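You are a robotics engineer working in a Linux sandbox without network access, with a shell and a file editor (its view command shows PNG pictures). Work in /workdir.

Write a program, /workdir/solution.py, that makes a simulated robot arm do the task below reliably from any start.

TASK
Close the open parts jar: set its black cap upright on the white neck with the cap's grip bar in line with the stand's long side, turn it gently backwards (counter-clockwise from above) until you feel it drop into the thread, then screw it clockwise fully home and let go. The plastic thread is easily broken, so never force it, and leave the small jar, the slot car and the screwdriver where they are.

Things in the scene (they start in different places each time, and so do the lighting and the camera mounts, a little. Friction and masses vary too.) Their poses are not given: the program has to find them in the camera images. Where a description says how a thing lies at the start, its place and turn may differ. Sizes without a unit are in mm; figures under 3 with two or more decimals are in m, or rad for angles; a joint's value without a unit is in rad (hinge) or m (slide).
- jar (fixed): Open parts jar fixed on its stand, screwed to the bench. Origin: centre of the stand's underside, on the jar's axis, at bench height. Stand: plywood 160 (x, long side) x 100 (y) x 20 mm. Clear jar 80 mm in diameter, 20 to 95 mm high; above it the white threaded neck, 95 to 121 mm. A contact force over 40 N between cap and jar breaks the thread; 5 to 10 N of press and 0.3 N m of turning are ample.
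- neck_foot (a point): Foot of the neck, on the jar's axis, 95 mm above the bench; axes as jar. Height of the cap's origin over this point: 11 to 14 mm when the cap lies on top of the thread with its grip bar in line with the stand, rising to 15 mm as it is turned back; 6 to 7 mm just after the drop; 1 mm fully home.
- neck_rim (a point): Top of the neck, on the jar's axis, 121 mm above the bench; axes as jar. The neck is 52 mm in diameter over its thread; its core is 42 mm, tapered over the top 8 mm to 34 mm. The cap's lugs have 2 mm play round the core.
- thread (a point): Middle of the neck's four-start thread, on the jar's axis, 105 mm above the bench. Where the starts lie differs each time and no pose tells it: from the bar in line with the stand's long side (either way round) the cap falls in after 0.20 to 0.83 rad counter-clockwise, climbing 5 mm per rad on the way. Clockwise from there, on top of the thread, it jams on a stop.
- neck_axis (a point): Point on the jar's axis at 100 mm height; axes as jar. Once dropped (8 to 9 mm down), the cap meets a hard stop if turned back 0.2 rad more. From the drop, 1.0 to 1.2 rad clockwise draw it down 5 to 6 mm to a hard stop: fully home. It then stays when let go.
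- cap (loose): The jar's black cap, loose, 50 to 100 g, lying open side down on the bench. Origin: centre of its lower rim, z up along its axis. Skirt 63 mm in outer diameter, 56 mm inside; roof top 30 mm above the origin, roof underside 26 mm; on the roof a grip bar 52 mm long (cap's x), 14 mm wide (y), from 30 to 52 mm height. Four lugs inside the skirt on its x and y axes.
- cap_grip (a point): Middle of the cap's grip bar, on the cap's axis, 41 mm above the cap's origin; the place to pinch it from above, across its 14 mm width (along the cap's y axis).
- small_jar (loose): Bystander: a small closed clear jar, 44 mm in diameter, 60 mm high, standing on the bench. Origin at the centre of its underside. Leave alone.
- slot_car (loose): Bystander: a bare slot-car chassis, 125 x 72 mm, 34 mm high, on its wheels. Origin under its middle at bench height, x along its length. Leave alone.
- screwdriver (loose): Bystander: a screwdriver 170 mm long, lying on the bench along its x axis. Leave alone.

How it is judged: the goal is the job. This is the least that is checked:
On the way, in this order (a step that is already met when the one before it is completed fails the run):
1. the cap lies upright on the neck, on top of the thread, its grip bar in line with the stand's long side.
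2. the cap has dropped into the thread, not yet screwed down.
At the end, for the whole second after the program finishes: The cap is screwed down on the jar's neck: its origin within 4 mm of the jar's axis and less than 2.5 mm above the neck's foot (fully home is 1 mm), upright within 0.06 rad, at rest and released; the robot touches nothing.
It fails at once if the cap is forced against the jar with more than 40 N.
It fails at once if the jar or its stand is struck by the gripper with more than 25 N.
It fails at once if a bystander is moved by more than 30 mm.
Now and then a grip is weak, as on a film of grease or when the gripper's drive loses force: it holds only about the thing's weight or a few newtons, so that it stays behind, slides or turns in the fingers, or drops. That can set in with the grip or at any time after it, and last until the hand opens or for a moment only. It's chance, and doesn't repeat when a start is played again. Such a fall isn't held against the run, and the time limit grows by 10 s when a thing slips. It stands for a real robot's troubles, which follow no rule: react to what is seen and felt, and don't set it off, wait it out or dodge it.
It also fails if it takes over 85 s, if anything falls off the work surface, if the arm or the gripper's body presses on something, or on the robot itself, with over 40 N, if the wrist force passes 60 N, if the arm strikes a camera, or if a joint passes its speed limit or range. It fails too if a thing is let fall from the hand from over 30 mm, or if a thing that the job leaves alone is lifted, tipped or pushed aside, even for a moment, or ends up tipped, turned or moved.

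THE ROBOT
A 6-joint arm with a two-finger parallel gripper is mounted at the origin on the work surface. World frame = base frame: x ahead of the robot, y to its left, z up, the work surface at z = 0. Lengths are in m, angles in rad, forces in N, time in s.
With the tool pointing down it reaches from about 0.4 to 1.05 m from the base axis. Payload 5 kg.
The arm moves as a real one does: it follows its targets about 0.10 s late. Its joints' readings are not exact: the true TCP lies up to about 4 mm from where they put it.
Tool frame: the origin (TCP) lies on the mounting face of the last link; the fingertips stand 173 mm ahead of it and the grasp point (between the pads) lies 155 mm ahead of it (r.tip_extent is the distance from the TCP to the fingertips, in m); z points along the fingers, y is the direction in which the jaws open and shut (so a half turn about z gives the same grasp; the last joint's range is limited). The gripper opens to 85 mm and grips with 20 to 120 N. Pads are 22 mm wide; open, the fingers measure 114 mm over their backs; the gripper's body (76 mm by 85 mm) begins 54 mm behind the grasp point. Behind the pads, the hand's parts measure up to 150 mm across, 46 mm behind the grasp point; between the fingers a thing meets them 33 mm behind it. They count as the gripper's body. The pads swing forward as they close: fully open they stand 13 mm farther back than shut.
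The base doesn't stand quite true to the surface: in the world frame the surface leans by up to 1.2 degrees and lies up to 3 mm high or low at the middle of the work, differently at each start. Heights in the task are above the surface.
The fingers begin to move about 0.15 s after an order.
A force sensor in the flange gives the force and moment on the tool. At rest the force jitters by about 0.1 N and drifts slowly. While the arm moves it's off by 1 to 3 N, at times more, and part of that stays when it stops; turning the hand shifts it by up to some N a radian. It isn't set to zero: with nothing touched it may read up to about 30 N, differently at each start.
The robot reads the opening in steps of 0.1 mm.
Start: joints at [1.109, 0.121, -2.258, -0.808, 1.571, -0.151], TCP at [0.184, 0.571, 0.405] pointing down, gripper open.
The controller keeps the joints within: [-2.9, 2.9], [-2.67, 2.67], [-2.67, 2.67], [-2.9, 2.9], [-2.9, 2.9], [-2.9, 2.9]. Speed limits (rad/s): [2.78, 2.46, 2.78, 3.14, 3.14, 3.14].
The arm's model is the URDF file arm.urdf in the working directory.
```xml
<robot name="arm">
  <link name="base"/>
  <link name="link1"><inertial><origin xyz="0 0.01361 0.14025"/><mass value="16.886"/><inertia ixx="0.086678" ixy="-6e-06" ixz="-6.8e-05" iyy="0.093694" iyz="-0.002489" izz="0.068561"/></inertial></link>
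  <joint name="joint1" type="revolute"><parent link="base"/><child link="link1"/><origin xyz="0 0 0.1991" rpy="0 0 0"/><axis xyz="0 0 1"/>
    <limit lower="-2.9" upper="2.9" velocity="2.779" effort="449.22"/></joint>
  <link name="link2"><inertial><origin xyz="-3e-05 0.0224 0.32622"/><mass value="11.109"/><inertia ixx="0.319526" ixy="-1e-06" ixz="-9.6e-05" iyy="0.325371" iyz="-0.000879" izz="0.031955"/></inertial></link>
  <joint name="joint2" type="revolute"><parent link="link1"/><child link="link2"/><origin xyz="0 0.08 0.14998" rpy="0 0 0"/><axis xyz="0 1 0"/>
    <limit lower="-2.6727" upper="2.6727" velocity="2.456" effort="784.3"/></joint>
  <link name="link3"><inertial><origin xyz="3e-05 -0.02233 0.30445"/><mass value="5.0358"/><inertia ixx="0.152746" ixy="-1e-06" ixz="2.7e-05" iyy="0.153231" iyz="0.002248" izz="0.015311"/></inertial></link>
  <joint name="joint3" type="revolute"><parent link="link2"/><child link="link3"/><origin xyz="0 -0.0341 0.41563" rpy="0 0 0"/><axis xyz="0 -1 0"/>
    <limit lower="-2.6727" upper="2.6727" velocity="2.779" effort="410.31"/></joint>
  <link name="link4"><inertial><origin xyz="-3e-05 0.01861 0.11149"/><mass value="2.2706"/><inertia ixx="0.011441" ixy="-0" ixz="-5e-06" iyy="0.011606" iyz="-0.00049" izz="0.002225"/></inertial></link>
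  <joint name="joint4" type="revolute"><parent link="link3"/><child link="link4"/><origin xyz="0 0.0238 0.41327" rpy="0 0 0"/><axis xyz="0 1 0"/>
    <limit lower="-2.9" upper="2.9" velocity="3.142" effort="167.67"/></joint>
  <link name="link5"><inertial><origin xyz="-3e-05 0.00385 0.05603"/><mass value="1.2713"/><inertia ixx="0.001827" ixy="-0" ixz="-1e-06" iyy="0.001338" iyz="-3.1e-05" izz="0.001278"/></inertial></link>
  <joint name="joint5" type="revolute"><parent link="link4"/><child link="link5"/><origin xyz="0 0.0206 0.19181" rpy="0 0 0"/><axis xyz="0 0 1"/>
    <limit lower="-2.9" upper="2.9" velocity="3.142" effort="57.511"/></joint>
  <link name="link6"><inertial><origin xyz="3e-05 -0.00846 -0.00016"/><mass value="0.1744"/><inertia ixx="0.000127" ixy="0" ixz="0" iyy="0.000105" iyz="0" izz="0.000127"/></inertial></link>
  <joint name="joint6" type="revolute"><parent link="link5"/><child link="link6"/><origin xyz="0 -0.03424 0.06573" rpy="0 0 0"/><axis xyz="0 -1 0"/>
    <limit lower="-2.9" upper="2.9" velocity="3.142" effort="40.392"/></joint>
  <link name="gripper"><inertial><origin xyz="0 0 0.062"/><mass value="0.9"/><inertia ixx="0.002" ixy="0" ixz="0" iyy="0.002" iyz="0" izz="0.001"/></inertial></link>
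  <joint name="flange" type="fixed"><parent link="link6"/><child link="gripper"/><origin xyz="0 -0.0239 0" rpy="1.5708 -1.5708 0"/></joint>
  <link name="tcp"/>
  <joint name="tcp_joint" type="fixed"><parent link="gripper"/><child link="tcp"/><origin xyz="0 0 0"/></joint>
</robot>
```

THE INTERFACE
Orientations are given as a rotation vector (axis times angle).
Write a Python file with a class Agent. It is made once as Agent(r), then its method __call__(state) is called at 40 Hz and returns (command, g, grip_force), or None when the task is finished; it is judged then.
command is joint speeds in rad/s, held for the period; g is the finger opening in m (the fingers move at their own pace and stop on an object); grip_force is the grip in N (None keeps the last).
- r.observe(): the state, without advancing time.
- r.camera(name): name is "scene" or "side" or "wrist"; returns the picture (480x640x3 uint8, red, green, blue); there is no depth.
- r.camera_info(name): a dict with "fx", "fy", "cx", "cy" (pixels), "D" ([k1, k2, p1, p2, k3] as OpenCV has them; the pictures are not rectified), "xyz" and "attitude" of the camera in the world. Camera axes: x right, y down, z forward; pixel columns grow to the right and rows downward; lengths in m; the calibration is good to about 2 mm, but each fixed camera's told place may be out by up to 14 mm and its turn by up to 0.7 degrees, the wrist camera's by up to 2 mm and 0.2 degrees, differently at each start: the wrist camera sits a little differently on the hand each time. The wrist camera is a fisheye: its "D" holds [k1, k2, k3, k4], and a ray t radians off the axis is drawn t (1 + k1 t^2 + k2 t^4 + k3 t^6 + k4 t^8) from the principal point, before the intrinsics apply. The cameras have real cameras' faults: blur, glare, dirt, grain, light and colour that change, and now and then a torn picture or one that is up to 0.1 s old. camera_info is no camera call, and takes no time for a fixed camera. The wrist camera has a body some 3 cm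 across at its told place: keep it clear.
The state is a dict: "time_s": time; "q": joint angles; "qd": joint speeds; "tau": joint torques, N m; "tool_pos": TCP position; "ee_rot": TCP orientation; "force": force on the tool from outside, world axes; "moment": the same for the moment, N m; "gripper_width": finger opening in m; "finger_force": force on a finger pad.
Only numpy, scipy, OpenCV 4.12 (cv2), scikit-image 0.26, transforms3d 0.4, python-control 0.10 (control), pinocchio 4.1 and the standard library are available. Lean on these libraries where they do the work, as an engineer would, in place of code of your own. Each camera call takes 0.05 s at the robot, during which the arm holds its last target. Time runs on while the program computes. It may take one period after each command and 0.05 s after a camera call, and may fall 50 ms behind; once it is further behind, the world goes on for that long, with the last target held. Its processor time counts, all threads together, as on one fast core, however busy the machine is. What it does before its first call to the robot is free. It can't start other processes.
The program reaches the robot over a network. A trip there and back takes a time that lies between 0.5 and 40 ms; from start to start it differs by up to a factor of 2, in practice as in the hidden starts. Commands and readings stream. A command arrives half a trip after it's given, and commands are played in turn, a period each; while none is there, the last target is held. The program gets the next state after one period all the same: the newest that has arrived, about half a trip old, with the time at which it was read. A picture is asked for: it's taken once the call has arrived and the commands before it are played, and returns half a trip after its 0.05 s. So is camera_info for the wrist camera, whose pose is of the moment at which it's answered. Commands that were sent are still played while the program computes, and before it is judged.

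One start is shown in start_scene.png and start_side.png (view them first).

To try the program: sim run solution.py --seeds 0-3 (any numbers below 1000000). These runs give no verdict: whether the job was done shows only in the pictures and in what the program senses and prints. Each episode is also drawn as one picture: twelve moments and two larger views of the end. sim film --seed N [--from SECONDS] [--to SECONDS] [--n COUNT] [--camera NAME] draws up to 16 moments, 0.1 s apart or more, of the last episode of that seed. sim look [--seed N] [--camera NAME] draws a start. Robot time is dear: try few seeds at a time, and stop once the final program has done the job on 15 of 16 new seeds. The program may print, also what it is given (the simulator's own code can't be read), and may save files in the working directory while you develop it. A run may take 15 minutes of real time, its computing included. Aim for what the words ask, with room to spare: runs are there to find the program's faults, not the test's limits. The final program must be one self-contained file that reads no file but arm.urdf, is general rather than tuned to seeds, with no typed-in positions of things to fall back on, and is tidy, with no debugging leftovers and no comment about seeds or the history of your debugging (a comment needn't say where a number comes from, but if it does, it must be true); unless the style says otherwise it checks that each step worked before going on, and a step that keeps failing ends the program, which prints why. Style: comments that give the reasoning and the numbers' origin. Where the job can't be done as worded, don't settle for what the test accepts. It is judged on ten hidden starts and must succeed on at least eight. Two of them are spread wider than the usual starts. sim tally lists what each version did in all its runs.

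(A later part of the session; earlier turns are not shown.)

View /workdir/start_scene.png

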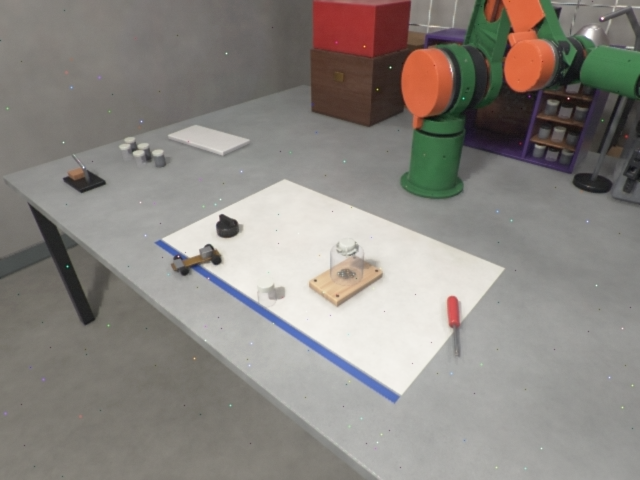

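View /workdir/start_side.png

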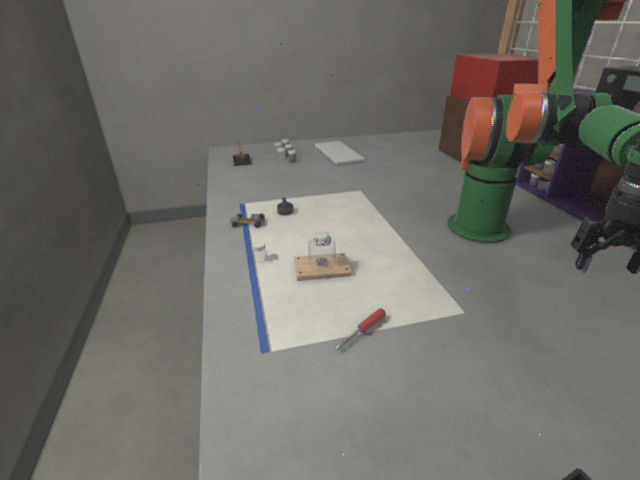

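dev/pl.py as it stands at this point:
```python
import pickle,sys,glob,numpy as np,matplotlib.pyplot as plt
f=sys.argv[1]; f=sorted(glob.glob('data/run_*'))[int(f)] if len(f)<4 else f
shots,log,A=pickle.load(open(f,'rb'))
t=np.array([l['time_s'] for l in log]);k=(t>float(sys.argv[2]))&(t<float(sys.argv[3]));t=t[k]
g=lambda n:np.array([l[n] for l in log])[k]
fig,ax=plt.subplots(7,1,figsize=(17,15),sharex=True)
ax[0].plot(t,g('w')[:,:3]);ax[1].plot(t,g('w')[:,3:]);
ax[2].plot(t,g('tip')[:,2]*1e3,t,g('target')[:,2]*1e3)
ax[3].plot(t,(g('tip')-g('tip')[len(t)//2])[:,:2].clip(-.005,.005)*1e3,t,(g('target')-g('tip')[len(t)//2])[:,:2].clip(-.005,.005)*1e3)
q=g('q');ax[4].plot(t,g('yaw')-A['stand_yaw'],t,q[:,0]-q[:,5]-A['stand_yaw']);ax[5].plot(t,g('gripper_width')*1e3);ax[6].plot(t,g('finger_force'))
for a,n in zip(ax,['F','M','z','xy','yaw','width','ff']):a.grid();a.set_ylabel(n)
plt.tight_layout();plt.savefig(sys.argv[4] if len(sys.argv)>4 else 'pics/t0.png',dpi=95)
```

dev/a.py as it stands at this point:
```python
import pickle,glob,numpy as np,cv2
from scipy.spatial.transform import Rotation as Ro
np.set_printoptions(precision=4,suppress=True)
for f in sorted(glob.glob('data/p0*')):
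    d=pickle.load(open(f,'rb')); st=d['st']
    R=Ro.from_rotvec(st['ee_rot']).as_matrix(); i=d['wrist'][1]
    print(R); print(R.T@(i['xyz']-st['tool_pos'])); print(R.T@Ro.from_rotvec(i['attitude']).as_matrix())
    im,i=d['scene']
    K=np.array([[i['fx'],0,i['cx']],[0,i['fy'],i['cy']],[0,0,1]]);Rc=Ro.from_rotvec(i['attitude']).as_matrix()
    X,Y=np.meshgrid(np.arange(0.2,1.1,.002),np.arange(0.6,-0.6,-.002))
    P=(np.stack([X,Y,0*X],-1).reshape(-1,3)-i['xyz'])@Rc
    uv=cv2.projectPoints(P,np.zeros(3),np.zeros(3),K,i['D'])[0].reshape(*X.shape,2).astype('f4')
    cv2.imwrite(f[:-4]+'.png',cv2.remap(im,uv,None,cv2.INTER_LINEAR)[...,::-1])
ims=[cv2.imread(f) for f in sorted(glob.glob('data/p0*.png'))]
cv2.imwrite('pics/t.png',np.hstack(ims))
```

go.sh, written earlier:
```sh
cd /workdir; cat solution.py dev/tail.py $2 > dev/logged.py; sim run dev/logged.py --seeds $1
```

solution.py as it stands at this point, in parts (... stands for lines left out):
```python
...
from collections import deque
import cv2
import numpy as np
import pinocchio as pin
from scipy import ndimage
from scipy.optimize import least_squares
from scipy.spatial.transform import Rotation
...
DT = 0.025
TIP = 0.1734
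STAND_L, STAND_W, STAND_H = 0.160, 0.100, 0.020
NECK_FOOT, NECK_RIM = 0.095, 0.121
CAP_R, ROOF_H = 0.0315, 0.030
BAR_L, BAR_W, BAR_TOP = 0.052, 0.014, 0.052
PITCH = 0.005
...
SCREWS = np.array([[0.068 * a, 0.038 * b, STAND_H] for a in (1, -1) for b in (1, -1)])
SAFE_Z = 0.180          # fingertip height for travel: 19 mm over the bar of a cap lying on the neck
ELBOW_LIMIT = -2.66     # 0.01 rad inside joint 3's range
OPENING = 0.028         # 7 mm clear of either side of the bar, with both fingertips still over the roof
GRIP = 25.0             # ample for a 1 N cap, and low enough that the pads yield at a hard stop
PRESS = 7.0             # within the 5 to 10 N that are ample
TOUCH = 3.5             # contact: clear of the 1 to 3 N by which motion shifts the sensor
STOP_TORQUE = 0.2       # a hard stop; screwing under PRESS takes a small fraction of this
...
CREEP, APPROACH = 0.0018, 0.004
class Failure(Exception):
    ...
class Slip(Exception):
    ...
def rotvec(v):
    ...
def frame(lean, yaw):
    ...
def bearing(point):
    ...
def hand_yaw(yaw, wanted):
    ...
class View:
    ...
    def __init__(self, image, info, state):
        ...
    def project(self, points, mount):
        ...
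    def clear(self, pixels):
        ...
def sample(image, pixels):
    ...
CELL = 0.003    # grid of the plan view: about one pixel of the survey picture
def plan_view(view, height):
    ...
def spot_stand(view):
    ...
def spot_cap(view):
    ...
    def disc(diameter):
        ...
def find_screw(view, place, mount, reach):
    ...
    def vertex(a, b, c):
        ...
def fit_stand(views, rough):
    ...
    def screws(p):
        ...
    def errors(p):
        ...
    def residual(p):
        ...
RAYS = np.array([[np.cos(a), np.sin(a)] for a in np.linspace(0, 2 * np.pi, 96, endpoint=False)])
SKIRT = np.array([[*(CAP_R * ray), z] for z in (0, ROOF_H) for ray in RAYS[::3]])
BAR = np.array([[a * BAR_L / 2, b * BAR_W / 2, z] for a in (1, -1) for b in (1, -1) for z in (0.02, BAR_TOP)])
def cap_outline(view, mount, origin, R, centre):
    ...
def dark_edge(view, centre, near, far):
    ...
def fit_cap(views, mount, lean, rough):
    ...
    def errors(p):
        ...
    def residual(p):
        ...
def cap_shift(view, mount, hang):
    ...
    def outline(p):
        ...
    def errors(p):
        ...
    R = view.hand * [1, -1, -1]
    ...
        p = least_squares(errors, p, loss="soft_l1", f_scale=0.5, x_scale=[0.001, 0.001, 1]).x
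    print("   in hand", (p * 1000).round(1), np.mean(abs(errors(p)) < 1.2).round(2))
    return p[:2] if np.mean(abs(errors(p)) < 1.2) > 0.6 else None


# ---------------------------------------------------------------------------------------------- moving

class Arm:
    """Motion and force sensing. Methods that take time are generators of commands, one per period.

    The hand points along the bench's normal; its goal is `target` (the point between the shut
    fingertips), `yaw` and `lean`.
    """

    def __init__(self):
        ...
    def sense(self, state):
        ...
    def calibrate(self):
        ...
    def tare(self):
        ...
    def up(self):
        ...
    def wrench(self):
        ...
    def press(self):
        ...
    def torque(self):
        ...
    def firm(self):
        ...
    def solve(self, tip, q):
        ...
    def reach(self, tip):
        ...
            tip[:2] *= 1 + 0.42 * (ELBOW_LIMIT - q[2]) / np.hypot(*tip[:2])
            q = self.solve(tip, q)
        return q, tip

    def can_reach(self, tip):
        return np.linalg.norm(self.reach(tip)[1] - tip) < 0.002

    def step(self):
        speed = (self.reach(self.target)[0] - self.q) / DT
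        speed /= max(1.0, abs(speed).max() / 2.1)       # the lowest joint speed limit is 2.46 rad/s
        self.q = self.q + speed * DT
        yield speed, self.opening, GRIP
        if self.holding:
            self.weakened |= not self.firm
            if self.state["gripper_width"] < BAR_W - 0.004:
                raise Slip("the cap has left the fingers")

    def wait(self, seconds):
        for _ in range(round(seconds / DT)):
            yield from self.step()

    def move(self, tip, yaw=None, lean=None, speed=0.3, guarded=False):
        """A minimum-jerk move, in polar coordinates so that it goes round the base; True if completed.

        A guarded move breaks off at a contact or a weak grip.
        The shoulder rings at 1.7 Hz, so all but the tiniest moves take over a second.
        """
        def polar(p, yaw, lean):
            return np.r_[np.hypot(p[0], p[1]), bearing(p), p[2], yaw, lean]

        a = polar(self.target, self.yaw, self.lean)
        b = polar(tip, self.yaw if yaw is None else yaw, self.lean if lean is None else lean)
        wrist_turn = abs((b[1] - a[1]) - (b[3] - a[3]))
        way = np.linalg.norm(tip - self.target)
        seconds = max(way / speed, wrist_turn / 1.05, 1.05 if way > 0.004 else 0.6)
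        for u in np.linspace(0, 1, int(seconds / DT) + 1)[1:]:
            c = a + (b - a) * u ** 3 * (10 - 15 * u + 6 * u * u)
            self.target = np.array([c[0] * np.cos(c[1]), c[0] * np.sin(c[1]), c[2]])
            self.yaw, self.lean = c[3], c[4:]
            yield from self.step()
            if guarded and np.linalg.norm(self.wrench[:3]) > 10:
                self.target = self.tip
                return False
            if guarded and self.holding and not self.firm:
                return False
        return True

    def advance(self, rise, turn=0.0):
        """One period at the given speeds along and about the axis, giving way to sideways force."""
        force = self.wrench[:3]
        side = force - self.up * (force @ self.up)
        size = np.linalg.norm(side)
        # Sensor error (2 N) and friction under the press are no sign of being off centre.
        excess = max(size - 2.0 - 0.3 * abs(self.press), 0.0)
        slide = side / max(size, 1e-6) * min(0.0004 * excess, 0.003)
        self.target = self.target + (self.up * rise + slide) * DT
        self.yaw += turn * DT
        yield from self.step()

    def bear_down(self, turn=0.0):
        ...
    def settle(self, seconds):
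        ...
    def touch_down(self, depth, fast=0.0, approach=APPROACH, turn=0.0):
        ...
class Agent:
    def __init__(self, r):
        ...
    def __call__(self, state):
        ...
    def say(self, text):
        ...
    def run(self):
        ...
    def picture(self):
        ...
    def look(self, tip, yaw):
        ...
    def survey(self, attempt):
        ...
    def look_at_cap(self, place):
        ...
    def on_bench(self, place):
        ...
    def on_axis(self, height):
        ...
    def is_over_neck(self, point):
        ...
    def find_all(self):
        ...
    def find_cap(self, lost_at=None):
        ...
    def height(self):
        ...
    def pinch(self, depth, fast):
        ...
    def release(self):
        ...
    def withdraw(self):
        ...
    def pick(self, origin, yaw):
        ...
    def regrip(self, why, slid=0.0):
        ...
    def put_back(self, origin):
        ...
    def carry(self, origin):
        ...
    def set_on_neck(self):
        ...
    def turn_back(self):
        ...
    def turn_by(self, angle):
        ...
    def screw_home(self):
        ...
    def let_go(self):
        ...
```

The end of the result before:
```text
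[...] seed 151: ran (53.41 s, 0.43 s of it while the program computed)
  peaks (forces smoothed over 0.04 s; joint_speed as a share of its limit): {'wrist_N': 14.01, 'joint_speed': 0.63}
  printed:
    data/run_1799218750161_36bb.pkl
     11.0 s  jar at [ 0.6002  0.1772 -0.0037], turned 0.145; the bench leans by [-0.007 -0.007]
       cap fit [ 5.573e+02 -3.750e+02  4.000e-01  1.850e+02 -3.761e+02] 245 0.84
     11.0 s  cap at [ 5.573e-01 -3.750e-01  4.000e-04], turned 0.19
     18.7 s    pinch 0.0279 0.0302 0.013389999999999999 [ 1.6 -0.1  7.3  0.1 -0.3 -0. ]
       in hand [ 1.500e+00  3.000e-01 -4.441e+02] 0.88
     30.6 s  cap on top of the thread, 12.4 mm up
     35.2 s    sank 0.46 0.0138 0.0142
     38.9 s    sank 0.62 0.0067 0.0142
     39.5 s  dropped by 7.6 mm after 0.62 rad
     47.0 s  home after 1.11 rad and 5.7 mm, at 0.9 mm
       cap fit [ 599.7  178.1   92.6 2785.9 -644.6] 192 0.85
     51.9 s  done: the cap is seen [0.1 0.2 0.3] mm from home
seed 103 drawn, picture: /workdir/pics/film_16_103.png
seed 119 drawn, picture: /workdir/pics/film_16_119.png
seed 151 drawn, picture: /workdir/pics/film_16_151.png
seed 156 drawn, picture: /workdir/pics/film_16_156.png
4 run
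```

```bash
cd /workdir; cat > dev/i.py <<'EOF'
import sys; sys.path.insert(0,'.')
from solution import *
np.set_printoptions(precision=3,suppress=True,linewidth=150)
a=Arm();a.yaw=0
def N(r,z):a.yaw=0;return a.solve(np.array([r,0,z]),np.array([-.2,0,-2.5,-1,np.pi/2,0]))
def F(r,z):a.yaw=np.pi;return a.solve(np.array([r,0,z]),np.array([-.2,.9,-1.2,2.6,-np.pi/2,0]))
for r in(.38,.42,.445,.465,.5):print(r,[F(r,z)[3].round(2) for z in(.03,.125,.18,.22)],F(r,.18))
qa,qb=N(.48,.2),F(.42,.2);print(qa,qb)
for bump in(0.45,0.6):
  for u in np.linspace(0,1,11):
    q=qa+(qb-qa)*u; q[1]-=bump*np.sin(np.pi*u); q[3]+=bump*np.sin(np.pi*u)
    pin.framesForwardKinematics(a.model,a.data,q);T=a.data.oMf[a.tcp]
    print(u.round(1),q,'j4',a.data.oMi[4].translation,'j6',a.data.oMi[6].translation,'tip',T.translation+T.rotation[:,2]*.2,T.rotation[:,2])
EOF
python dev/i.py; python -c "
import cv2
im=cv2.imread('pics/film_12_20.png')[675:1000,850:1200];cv2.imwrite('pics/t0.png',cv2.resize(im,None,fx=3,fy=3,interpolation=cv2.INTER_CUBIC))"; python dev/pl.py data/run_1799218752117_69c2.pkl 14 27 pics/t1.png
```

View /workdir/pics/t0.png

View /workdir/pics/t1.png

```text
0.38 [np.float64(2.3), np.float64(2.44), np.float64(2.53), np.float64(2.6)] [-0.24   0.766 -1.416  2.531 -1.571 -0.24 ]
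0.42 [np.float64(2.39), np.float64(2.52), np.float64(2.6), np.float64(2.67)] [-0.217  0.851 -1.256  2.605 -1.571 -0.217]
0.445 [np.float64(2.45), np.float64(2.57), np.float64(2.66), np.float64(2.72)] [-0.204  0.909 -1.148  2.656 -1.571 -0.204]
0.465 [np.float64(2.5), np.float64(2.62), np.float64(2.7), np.float64(2.77)] [-0.195  0.958 -1.054  2.7   -1.571 -0.195]
0.5 [np.float64(2.6), np.float64(2.71), np.float64(2.79), np.float64(2.85)] [-0.182  1.055 -0.869  2.789 -1.571 -0.182]
[-0.189 -0.078 -2.581 -0.933  1.571 -0.189] [-0.217  0.826 -1.248  2.639 -1.571 -0.217]
0.0 [-0.189 -0.078 -2.581 -0.933  1.571 -0.189] j4 [0.223 0.028 0.432] j6 [0.48  0.    0.397] tip [0.48  0.    0.173] [ 0.  0. -1.]
0.1 [-0.192 -0.127 -2.448 -0.436  1.257 -0.192] j4 [0.258 0.021 0.48 ] j6 [ 0.491 -0.014  0.369] tip [ 0.413 -0.07   0.166] [-0.347 -0.247 -0.905]
0.2 [-0.195 -0.162 -2.314  0.046  0.942 -0.195] j4 [0.287 0.015 0.532] j6 [ 0.475 -0.022  0.358] tip [ 0.345 -0.131  0.212] [-0.58  -0.485 -0.655]
0.3 [-0.197 -0.171 -2.181  0.503  0.628 -0.197] j4 [0.311 0.009 0.583] j6 [ 0.442 -0.025  0.363] tip [ 0.302 -0.181  0.285] [-0.625 -0.7   -0.345]
0.4 [-0.2   -0.144 -2.048  0.924  0.314 -0.2  ] j4 [0.338 0.003 0.625] j6 [ 0.404 -0.023  0.377] tip [ 0.297 -0.219  0.356] [-0.477 -0.874 -0.095]
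0.5 [-0.203 -0.076 -1.914  1.303 -0.    -0.203] j4 [ 0.374 -0.006  0.654] j6 [ 0.371 -0.019  0.397] tip [ 0.326 -0.238  0.397] [-0.202 -0.979  0.   ]
0.6 [-0.206  0.037 -1.781  1.638 -0.314 -0.206] j4 [ 0.421 -0.017  0.663] j6 [ 0.351 -0.014  0.415] tip [ 0.372 -0.236  0.394] [ 0.093 -0.991 -0.095]
0.7 [-0.208  0.191 -1.648  1.931 -0.628 -0.208] j4 [ 0.481 -0.031  0.648] j6 [ 0.348 -0.01   0.428] tip [ 0.415 -0.209  0.35 ] [ 0.298 -0.89  -0.345]
0.8 [-0.211  0.381 -1.514  2.189 -0.942 -0.211] j4 [ 0.549 -0.046  0.603] j6 [ 0.361 -0.006  0.429] tip [ 0.437 -0.157  0.283] [ 0.342 -0.674 -0.655]
0.9 [-0.214  0.597 -1.381  2.421 -1.257 -0.214] j4 [ 0.614 -0.062  0.529] j6 [ 0.387 -0.002  0.419] tip [ 0.436 -0.084  0.216] [ 0.222 -0.364 -0.905]
1.0 [-0.217  0.826 -1.248  2.639 -1.571 -0.217] j4 [ 0.667 -0.075  0.432] j6 [ 0.42  -0.     0.397] tip [0.42  0.    0.173] [ 0.  0. -1.]
0.0 [-0.189 -0.078 -2.581 -0.933  1.571 -0.189] j4 [0.223 0.028 0.432] j6 [0.48  0.    0.397] tip [0.48  0.    0.173] [ 0.  0. -1.]
0.1 [-0.192 -0.173 -2.448 -0.39   1.257 -0.192] j4 [0.252 0.022 0.491] j6 [ 0.485 -0.013  0.38 ] tip [ 0.407 -0.068  0.178] [-0.347 -0.247 -0.905]
0.2 [-0.195 -0.25  -2.314  0.134  0.942 -0.195] j4 [0.27  0.018 0.556] j6 [ 0.458 -0.019  0.382] tip [ 0.328 -0.127  0.236] [-0.58  -0.485 -0.655]
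0.3 [-0.197 -0.292 -2.181  0.624  0.628 -0.197] j4 [0.281 0.015 0.618] j6 [ 0.412 -0.019  0.398] tip [ 0.272 -0.175  0.32 ] [-0.625 -0.7   -0.345]
0.4 [-0.2   -0.287 -2.048  1.067  0.314 -0.2  ] j4 [0.296 0.011 0.67 ] j6 [ 0.362 -0.015  0.421] tip [ 0.255 -0.21   0.4  ] [-0.477 -0.874 -0.095]
0.5 [-0.203 -0.226 -1.914  1.453 -0.    -0.203] j4 [0.325 0.004 0.706] j6 [ 0.322 -0.009  0.448] tip [ 0.277 -0.228  0.448] [-0.202 -0.979  0.   ]
0.6 [-0.206 -0.106 -1.781  1.781 -0.314 -0.206] j4 [ 0.374 -0.007  0.719] j6 [ 0.303 -0.004  0.471] tip [ 0.324 -0.226  0.45 ] [ 0.093 -0.991 -0.095]
0.7 [-0.208  0.07  -1.648  2.053 -0.628 -0.208] j4 [ 0.443 -0.022  0.703] j6 [ 0.309 -0.001  0.483] tip [ 0.376 -0.201  0.406] [ 0.298 -0.89  -0.345]
0.8 [-0.211  0.293 -1.514  2.277 -0.942 -0.211] j4 [ 0.525 -0.041  0.65 ] j6 [ 0.337 -0.     0.477] tip [ 0.414 -0.151  0.33 ] [ 0.342 -0.674 -0.655]
0.9 [-0.214  0.55  -1.381  2.467 -1.257 -0.214] j4 [ 0.605 -0.06   0.558] j6 [ 0.378 -0.     0.447] tip [ 0.427 -0.082  0.244] [ 0.222 -0.364 -0.905]
1.0 [-0.217  0.826 -1.248  2.639 -1.571 -0.217] j4 [ 0.667 -0.075  0.432] j6 [ 0.42  -0.     0.397] tip [0.42  0.    0.173] [ 0.  0. -1.]
```

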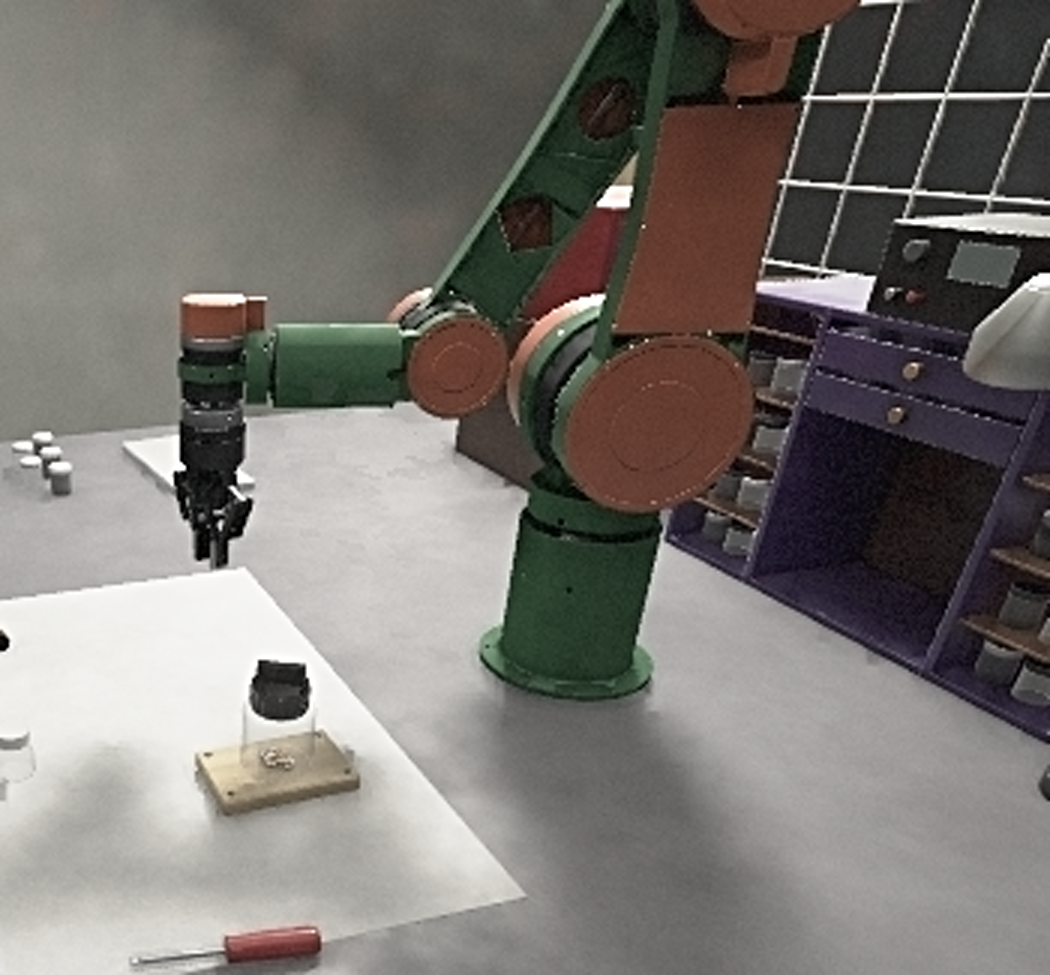

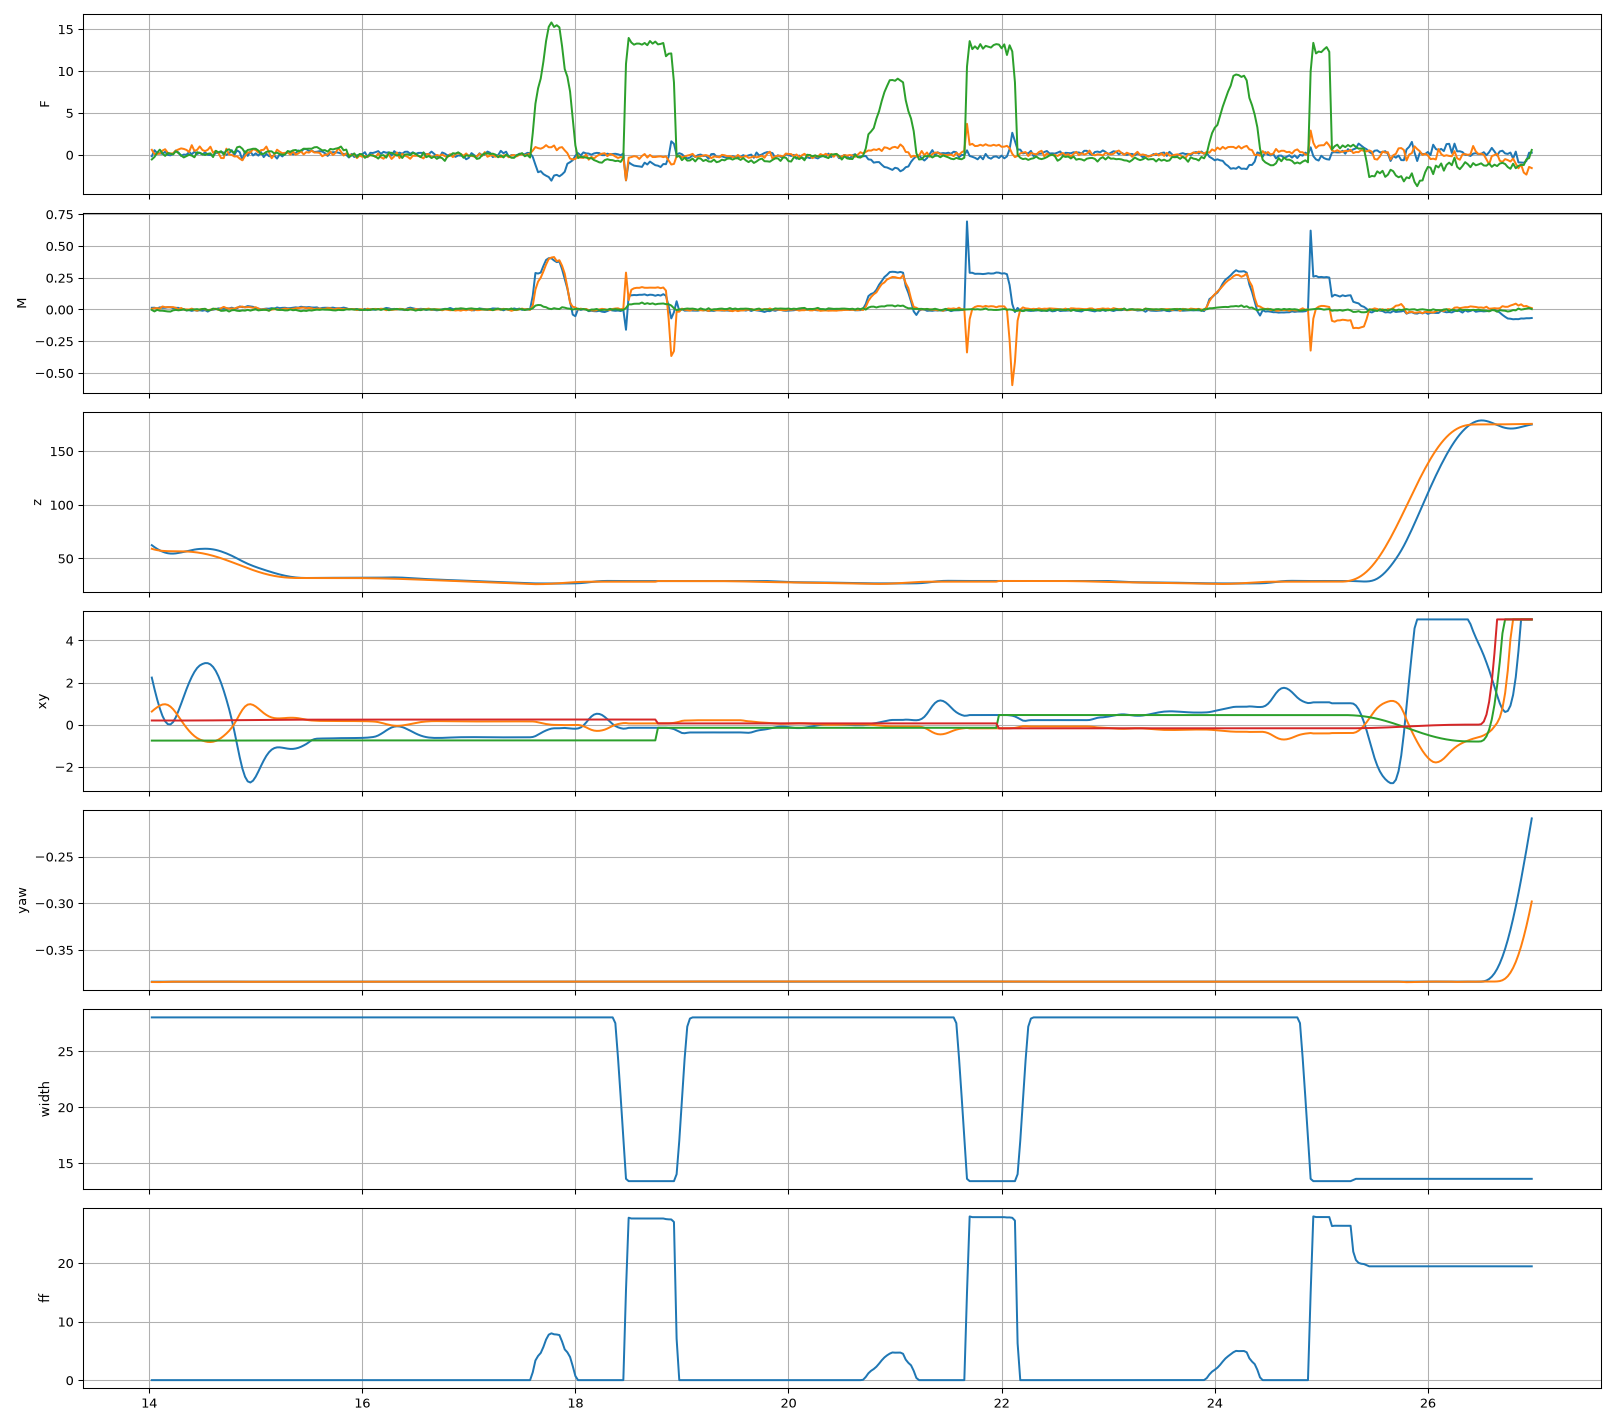

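```bash
cd /workdir; python - <<'EOF'
s=open('solution.py').read()
def rep(a,b):
    global s
    assert s.count(a)==1,(s.count(a),a); s=s.replace(a,b)
rep('''    def step(self):
        speed = (self.reach(self.target)[0] - self.q) / DT
''','''    def step(self, q=None):
        """One period towards the joints `q`, or else towards the goal."""
        speed = ((self.reach(self.target)[0] if q is None else q) - self.q) / DT
''')
rep('''        for u in np.linspace(0, 1, int(seconds / DT) + 1)[1:]:
            c = a + (b - a) * u ** 3 * (10 - 15 * u + 6 * u * u)
''','''        for u in minimum_jerk(seconds):
            c = a + (b - a) * u
''')
rep('''            if guarded and np.linalg.norm(self.wrench[:3]) > 10:
''','''            if guarded and self.press > 10 and b[2] < a[2]:
''')
rep("A guarded move breaks off at a contact or a weak grip.","A guarded move breaks off at a weak grip or, going down, at a contact.")
rep('''class Arm:
''','''def minimum_jerk(seconds):
    """The share of a move that is done after each of its periods."""
    u = np.linspace(0, 1, int(seconds / DT) + 1)[1:]
    return u ** 3 * (10 - 15 * u + 6 * u * u)


class Arm:
''')
rep('''    def advance(self''','''    @property
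    def flipped(self):
        return self.q[4] < 0

    def facing(self, point):
        """The hand's yaw at `point` that has joint 6 near the middle of its range."""
        return bearing(point) + np.pi * self.flipped

    def flip(self, towards):
        """Change between the wrist's two postures, high over the bench at the bearing of `towards`.

        Usually link 4 points away from the base, and the elbow's range keeps the hand 0.44 to 0.47 m
        or more from the base's axis. Flipped, it points back at the base, and the hand gets closer.
        """
        axes = frame((0, 0), bearing(towards))
        usual = axes @ [0.47, 0, 0.2], 0.0, [-0.1, -2.6, -0.9, np.pi / 2]
        flipped = axes @ [0.42, 0, 0.2], np.pi, [0.8, -1.2, 2.6, -np.pi / 2]
        (tip, _, _), (self_tip, turn, guess) = (flipped, usual) if self.flipped else (usual, flipped)
        yield from self.move(tip, self.facing(towards))
        self.target, self.yaw = self_tip, bearing(towards) + turn
        start, end = self.q, self.solve(self.target, np.r_[self.q[0], guess, self.q[5]])
        for u in minimum_jerk(3.6):     # joint 4 turns by 3.6 rad, at up to 1.9 rad/s
            # Link 4 swings underneath: the shoulder leans back meanwhile, which keeps the hand high.
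            yield from self.step(start + (end - start) * u + np.sin(np.pi * u) * np.array([0, -0.5, 0, 0.5, 0, 0]))

    def advance(self'''.replace('self_tip','goal'))
open('solution.py','w').write(s)
EOF
cat > dev/t_flip.py <<'EOF'
class Agent(Agent):
    def run(self):
        a=self.arm
        yield from a.move(np.array([.47,0,.2]),0.)
        yield from a.flip(np.array([.47,0,.2]))
        for r in (.42,.44,.46,.47,.48,.49,.50,.51,.52):
            yield from a.move(np.array([r,0,.19]))
            yield from a.wait(.2)
            st=a.state;G=pin.computeGeneralizedGravity(a.model,a.data,st['q'])
            print(r,st['q'][3].round(3),(st['tau']-G).round(1),((st['q']-a.q)*1e3).round(1),flush=True)
EOF
bash dev/go.sh 156 dev/t_flip.py
```

```text
seed 156: ran (18.86 s)
  peaks (forces smoothed over 0.04 s; joint_speed as a share of its limit): {'wrist_N': 1.0, 'joint_speed': 0.67}
  printed:
    data/run_1799219134234_12fb.pkl
    0.42 2.621 [-4.9  6.7 -8.3 -1.6 -0.9 -0.5] [ 0.  -0.2  0.7 -0.2  0.   0. ]
    0.44 2.661 [ 5.5 -3.9  4.   1.6 -0.9  0.5] [-0.  -0.1  0.4 -0.4 -0.  -0. ]
    0.46 2.705 [ 5.5 -3.9  3.6  1.7 -0.8  0.5] [ 0.  -0.1  0.4 -0.4  0.  -0. ]
    0.47 2.728 [ 5.9  4.1  5.8  1.7 -0.9  0.5] [ 0.  -0.2  0.5 -0.3  0.   0. ]
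    0.48 2.752 [ 6.   2.9  5.7  1.7 -0.8  0.5] [ 0.  -0.2  0.5 -0.3 -0.  -0. ]
    0.49 2.777 [ 6.   2.6  5.6  1.6 -0.9  0.5] [ 0.  -0.2  0.5 -0.3 -0.   0. ]
    0.5 2.805 [ 6.   2.2  5.4  1.6 -0.8  0.5] [ 0.  -0.2  0.5 -0.3 -0.  -0. ]
    0.51 2.833 [ 6.   1.6  5.3  1.7 -0.9  0.5] [ 0.  -0.2  0.5 -0.3  0.  -0. ]
    0.52 2.865 [ 6.   0.8  5.   1.7 -0.9  0.5] [ 0.  -0.2  0.5 -0.4  0.   0. ]
seed 156 drawn, picture: /workdir/pics/film_17_156.png
1 run
```

View /workdir/pics/film_17_156.png

```bash
cd /workdir; sed -n '/^# -* the job/,$p' solution.py
```

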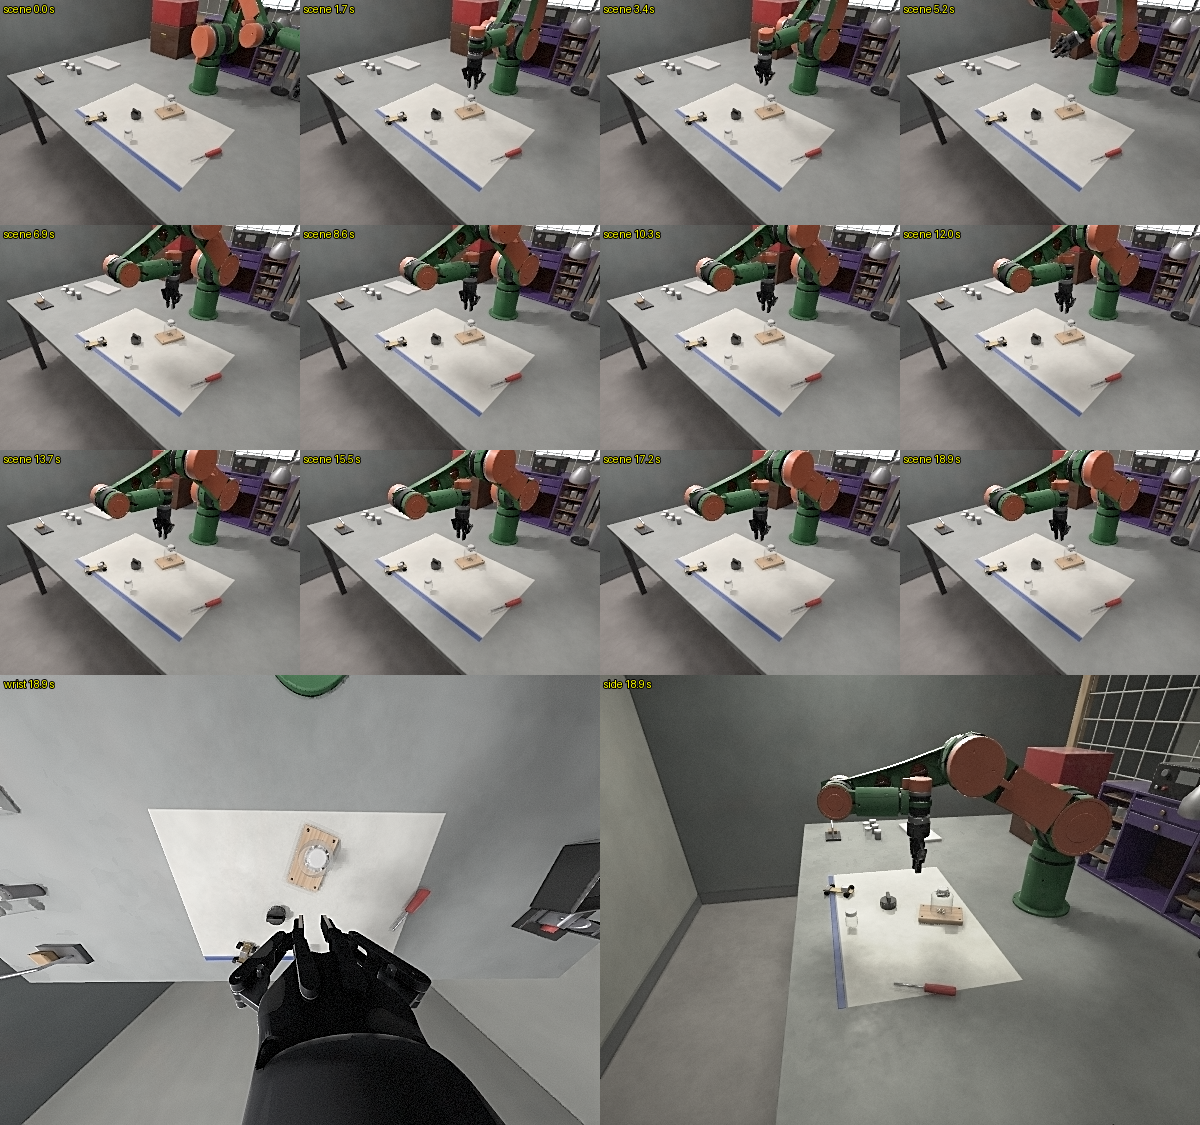

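```text
# --------------------------------------------------------------------------------------------- the job

class Agent:
    def __init__(self, r):
        self.r = r
        self.arm = Arm()
        self.regrips = 0
        self.plan = self.run()

    def __call__(self, state):
        self.arm.sense(state)
        return next(self.plan, None)

    def say(self, text):
        print(f"{self.arm.state['time_s']:5.1f} s  {text}")

    def run(self):
        try:
            cap = yield from self.find_all()
            for _ in range(4):
                try:
                    yield from self.pick(*cap)
                    if not self.is_over_neck(cap[0]):
                        yield from self.carry(cap[0])
                    yield from self.set_on_neck()
                    break
                except Slip as why:
                    self.say(f"{why}; looking for it again")
                    lost_at = self.arm.tip
                    yield from self.withdraw()
                    cap = yield from self.find_cap(lost_at)
            else:
                raise Failure("the cap keeps slipping")
            yield from self.turn_back()
            yield from self.screw_home()
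            yield from self.let_go()
        except (Failure, Slip) as why:
            self.say(f"stopped: {why}")
            # Leave nothing pressed on the thread; a cap still held stays in the fingers.
            self.arm.holding = False
            yield from self.arm.move(self.arm.tip)

    # ---- finding things

    def picture(self):
        # The arm arrives about 0.15 s late and a picture may be 0.1 s old.
        yield from self.arm.wait(0.35)
        return View(self.r.camera("wrist"), self.r.camera_info("wrist"), self.r.observe())

    def look(self, tip, yaw):
        yield from self.arm.move(np.asarray(tip, float), yaw)
        return (yield from self.picture())

    def survey(self, attempt):
        """A picture of the whole work area; each further attempt is from another side, against glare."""
        side = (0.0, -0.3, 0.3)[attempt]
        return (yield from self.look(frame((0, 0), side) @ [0.46, 0.0, 0.26], side))

    def look_at_cap(self, place):
        """Two pictures from opposite sides, some 35 degrees aslant, with the cap clear of the fingers."""
        yaw, views = bearing(place), []
        first = np.copysign(0.19, self.arm.target[1] - place[1])
        for side in (first, -first):
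            views.append((yield from self.look(np.r_[place, SAFE_Z] + frame((0, 0), yaw) @ [-0.04, side, 0], yaw)))
        return views

    def on_bench(self, place):
        normal = frame(self.lean, 0.0)[:, 2]
        return np.r_[place, self.base[2] - normal[:2] @ (place - self.base[:2]) / normal[2]]

    def on_axis(self, height):
        """The point on the jar's axis `height` over the neck's foot."""
        return self.base + frame(self.lean, 0.0)[:, 2] * (NECK_FOOT + height)

    def is_over_neck(self, point):
        return np.hypot(*(point - self.base)[:2]) < 0.025

    def find_all(self):
        """Locate the jar, calibrate camera and force sensor on the way, and return the cap's pose."""
        for attempt in range(3):
            views = [(yield from self.survey(attempt))]
            stand, cap = spot_stand(views[0]), spot_cap(views[0])
            if stand is None or cap is None:
                continue
            # This sweep covers every turn of the hand that the screwing will need.
            for yaw in hand_yaw(stand[2], bearing(stand)) + np.array([1.3, 0.0, -1.3]):
                views.append((yield from self.look(np.r_[stand[:2], SAFE_Z] - frame((0, 0), yaw)[:, 0] * 0.04, yaw)))
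            views += yield from self.look_at_cap(cap)
            if fit := fit_stand(views, stand):
                break
        else:
            raise Failure("the jar's stand and the cap were not both found")
        self.base, yaw, self.lean, self.mount = fit
        self.stand_yaw = hand_yaw(yaw, bearing(self.base))
        self.arm.calibrate()
        self.say(f"jar at {np.round(self.base, 4)}, turned {yaw:.3f}; the bench leans by {np.round(self.lean, 3)}")
        return fit_cap(views[2:], self.mount, self.lean, self.on_bench(cap)) or (yield from self.find_cap())

    def find_cap(self, lost_at=None):
        """The cap's pose: on the neck if it was lost over the neck and fell there, or else on the bench."""
        if lost_at is not None and self.is_over_neck(lost_at):
            views = yield from self.look_at_cap(self.base[:2])
            cap = fit_cap(views, self.mount, self.lean, self.on_axis(0.0125))
            if cap and self.is_over_neck(cap[0]):
                return cap
        for attempt in range(3):
            view = yield from self.survey(attempt)
            if (place := spot_cap(view)) is not None:
                views = yield from self.look_at_cap(place)
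                if cap := fit_cap([view] + views, self.mount, self.lean, self.on_bench(place)):
                    return cap
        raise Failure("no cap was found lying upright")

    # ---- holding the cap
    # `hang` is how far the held cap's origin lies under the tip; `hang_at_roof` is the same with the
    # open fingers touching the roof.

    def height(self):
        """Height of the held cap's origin over the neck's foot."""
        return (self.arm.tip - self.base) @ self.arm.up - NECK_FOOT - self.hang

    def pinch(self, depth, fast):
        """Feel for the roof with the open fingers and shut them just over it; returns the tip at the roof.

        With the fingertips so close to the roof, the cap can't be pushed far up into a weak grip.
        """
        arm = self.arm
        if not (yield from arm.touch_down(depth, fast)):
            raise Slip("the fingertips did not find the cap's roof")
        roof = arm.tip
        # The pads swing forward by about a millimetre as they shut from OPENING.
        yield from arm.move(arm.target + arm.up * ((roof - arm.target) @ arm.up + 0.0016))
        arm.opening = 0.0
        for _ in range(round(0.55 / DT)):
            yield from arm.advance(0.0)
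        arm.holding, arm.weakened = True, False
        return roof

    def release(self):
        self.arm.holding, self.arm.opening = False, OPENING
        yield from self.arm.wait(0.5)
        if self.arm.state["gripper_width"] < OPENING - 0.005:
            raise Failure("the fingers did not open")

    def withdraw(self):
        """Open, and rise straight up to the height for travel."""
        yield from self.release()
        yield from self.arm.move(np.r_[self.arm.target[:2], max(self.arm.target[2], SAFE_Z)], speed=0.15)

    def pick(self, origin, yaw):
        arm, up = self.arm, frame(self.lean, 0.0)[:, 2]
        self.say(f"cap at {np.round(origin, 4)}, turned {yaw:.2f}")
        yaw = hand_yaw(yaw, self.stand_yaw if self.is_over_neck(origin) else bearing(origin))
        yield from arm.move(np.r_[origin[:2], SAFE_Z], yaw, self.lean)
        for thing, tip in (("cap", origin + up * ROOF_H), ("jar", self.on_axis(ROOF_H))):
            if not arm.can_reach(tip):
                raise Failure(f"the {thing} is too close to the base for the elbow's range")
        yield from arm.tare()
        # Down to 6 mm over the bar; then around it, to 3 mm over the roof as the camera has it.
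        for height, speed in ((BAR_TOP + 0.006, 0.08), (ROOF_H + 0.003, 0.02)):
            if not (yield from arm.move(origin + up * height, speed=speed, guarded=True)):
                raise Slip("the hand met something on its way down to the cap")
        yield from arm.tare()
        roof = yield from self.pinch(0.011, fast=0.003 if self.is_over_neck(origin) else 0.011)
        # Measured from the cap's origin as the camera has it, so that the camera's height error cancels.
        self.hang_at_roof, self.hang = (roof - origin) @ up, (arm.tip - origin) @ up
        self.say(f"  pinch {self.hang_at_roof:.4f} {self.hang:.4f} {arm.state['gripper_width']} {arm.wrench.round(1)}")
        if not arm.firm:
            yield from self.regrip("the grip is weak")

    def regrip(self, why, slid=0.0):
        """Let the supported cap settle and take hold of it afresh, which also measures its height afresh."""
        self.say(f"{why}; gripping afresh")
        while self.regrips < 6:
            self.regrips += 1
            yield from self.release()
            roof = yield from self.pinch(BAR_TOP - ROOF_H + 0.010, slid)
            self.hang, slid = self.hang_at_roof + (self.arm.tip - roof) @ self.arm.up, 0.0
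            if self.arm.firm:
                return
        raise Failure("the grip keeps failing")

    def put_back(self, origin):
        """Set a badly held cap down where it came from; returns how far it had slid down the fingers."""
        arm = self.arm
        slack = BAR_TOP - ROOF_H        # the most it can have slid
        if (arm.target - origin) @ arm.up > self.hang + slack:
            yield from arm.move(origin + arm.up * (self.hang + slack), speed=0.12)
        # The bench stands a brisker touch than the thread.
        yield from arm.touch_down(slack + 0.005, fast=slack + 0.005, approach=0.006)
        return (arm.tip - origin) @ arm.up - self.hang

    def carry(self, origin):
        """Bring the cap over the neck, see there how it sits in the fingers, and lower it to the rim."""
        arm = self.arm
        # High enough to clear the rim even if the cap slides down by the bar's whole height.
        clear = arm.up * (NECK_RIM + self.hang + 0.025)
        while not (yield from arm.move(origin + clear, speed=0.11, guarded=True)):
            yield from self.regrip("the cap was not held firmly in the lift", (yield from self.put_back(origin)))
        yield from arm.move(self.base + clear, self.stand_yaw, speed=0.18)
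        for _ in range(2):      # a picture may be torn
            if (shift := cap_shift((yield from self.picture()), self.mount, self.hang)) is not None:
                break
        if shift is not None and abs(shift[0]) > 0.004:
            # Too far aside for the neck's taper to guide it.
            yield from arm.move(origin + clear, speed=0.18)
            yield from self.put_back(origin)
            raise Slip("the cap hung askew in the fingers")
        if shift is not None:       # or else the whole way is felt slowly
            slid = shift[1] if shift[1] > 0.005 else 0.0
            yield from arm.move(self.on_axis(NECK_RIM - NECK_FOOT + self.hang + slid), speed=0.025, guarded=True)
        yield from arm.tare()

    # ---- on the neck

    def set_on_neck(self):
        """Lower the cap until it lies on top of the thread, 11 to 14 mm up; heights are good to 2 mm."""
        arm = self.arm
        for _ in range(3):
            for _ in range(5):
                before = self.height()
                if not (yield from arm.touch_down(before - 0.007, fast=before - 0.016)):
                    raise Failure("the cap did not come to rest on top of the thread")
                yield from arm.settle(0.7)
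                # Higher up, a sideways push means that a lug is on the taper, which is centring the cap.
                if self.height() < 0.016 or (arm.press > TOUCH and np.hypot(*arm.wrench[:2]) < 0.6 * arm.press):
                    break
            if self.height() < 0.016 and not arm.weakened:
                break
            yield from self.regrip("the cap has slid in the fingers", slid=self.height() - 0.016)
        else:
            raise Failure("the cap does not sit down on the thread")
        # Only a cap that has fallen onto the neck can be out of line.
        while abs(off_line := self.stand_yaw - arm.yaw) > 0.01 and abs(arm.torque) < STOP_TORQUE:
            yield from arm.bear_down(np.copysign(0.1, off_line))
        self.say(f"cap on top of the thread, {self.height() * 1000:.1f} mm up")

    def turn_back(self):
        """Turn counter-clockwise under a light press until the support vanishes, and follow the cap down."""
        arm = self.arm
        top, turn = self.height(), 0.0
        while self.height() > top - 0.0065:     # the drop is 8 to 9 mm
            if arm.weakened:
                yield from self.regrip("the grip has weakened")
            elif arm.press < TOUCH - 0.7:
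                # The lugs rub down the thread's ends unless they turn on, by half the 0.2 rad of room.
                if not (yield from arm.touch_down(0.013, fast=self.height() - top + 0.0055, turn=0.09)):
                    raise Failure("the cap sank without meeting the thread")
                self.say(f"  sank {arm.yaw - self.stand_yaw:.2f} {self.height():.4f} {top:.4f}")
            elif -arm.torque > 0.15 + 0.012 * arm.press:    # 0.012 m: friction and slope at the lugs, as measured
                # The stop beyond the drop: the cap may have dropped unfelt, sliding in the fingers.
                yield from self.turn_by(-0.08)
                yield from self.regrip("the cap has met a stop")
                if self.height() > top - 0.0065:
                    raise Failure("the cap is stuck on top of the thread")
            elif arm.yaw - self.stand_yaw > 1.1:    # it should have dropped by 0.83 rad
                raise Failure("the cap did not drop into the thread")
            else:
                turn = min(turn + 0.15 * DT, 0.14)      # a soft start gives the arm time to begin climbing
                yield from arm.bear_down(turn)
                top = max(top, self.height())
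                continue
            turn = 0.0
        yield from arm.settle(0.6)
        self.say(f"dropped by {(top - self.height()) * 1000:.1f} mm after {arm.yaw - self.stand_yaw:.2f} rad")

    def turn_by(self, angle):
        """Turn away from a stop, and halt at the next one."""
        arm, sense = self.arm, np.sign(angle)
        goal = arm.yaw + angle
        while (goal - arm.yaw) * sense > 0 and -arm.torque * sense < STOP_TORQUE + 0.012 * arm.press:
            yield from arm.bear_down(0.12 * sense)

    def screw_home(self):
        """Turn clockwise to the hard stop, which lies 1.0 to 1.2 rad on and 5 to 6 mm down."""
        arm = self.arm
        start, level = arm.yaw, self.height()
        for _ in range(3):
            while arm.torque < STOP_TORQUE or arm.weakened:
                if arm.weakened:
                    yield from self.regrip("the grip has weakened")
                if start - arm.yaw > 1.6:
                    raise Failure("the cap turns without coming to a stop")
                # Slowly wherever a stop may come, so that the lag adds only about 0.1 N m:
                # at the thread's mouth and near home.
                yield from arm.bear_down(-0.25 if 0.12 < start - arm.yaw < 0.95 else -0.07)
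            turned, sunk = start - arm.yaw, level - self.height()
            if turned > 0.9 and sunk > 0.0035:
                self.say(f"home after {turned:.2f} rad and {sunk * 1000:.1f} mm, at {self.height() * 1000:.1f} mm")
                return
            self.say(f"the cap binds after {turned:.2f} rad; backing off")
            yield from self.turn_by(turned + 0.03)
            yield from arm.touch_down(0.004)
        raise Failure("the cap binds in the thread")

    def let_go(self):
        yield from self.arm.settle(0.3)
        yield from self.withdraw()
        home = self.on_axis(0.001)
        cap = fit_cap((yield from self.look_at_cap(self.base[:2])), self.mount, self.lean, home)
        if cap is None or np.linalg.norm(cap[0] - home) > 0.004:
            raise Failure("the cap felt home, but the camera does not confirm it")
        self.say(f"done: the cap is seen {np.round((cap[0] - home) * 1000, 1)} mm from home")
```

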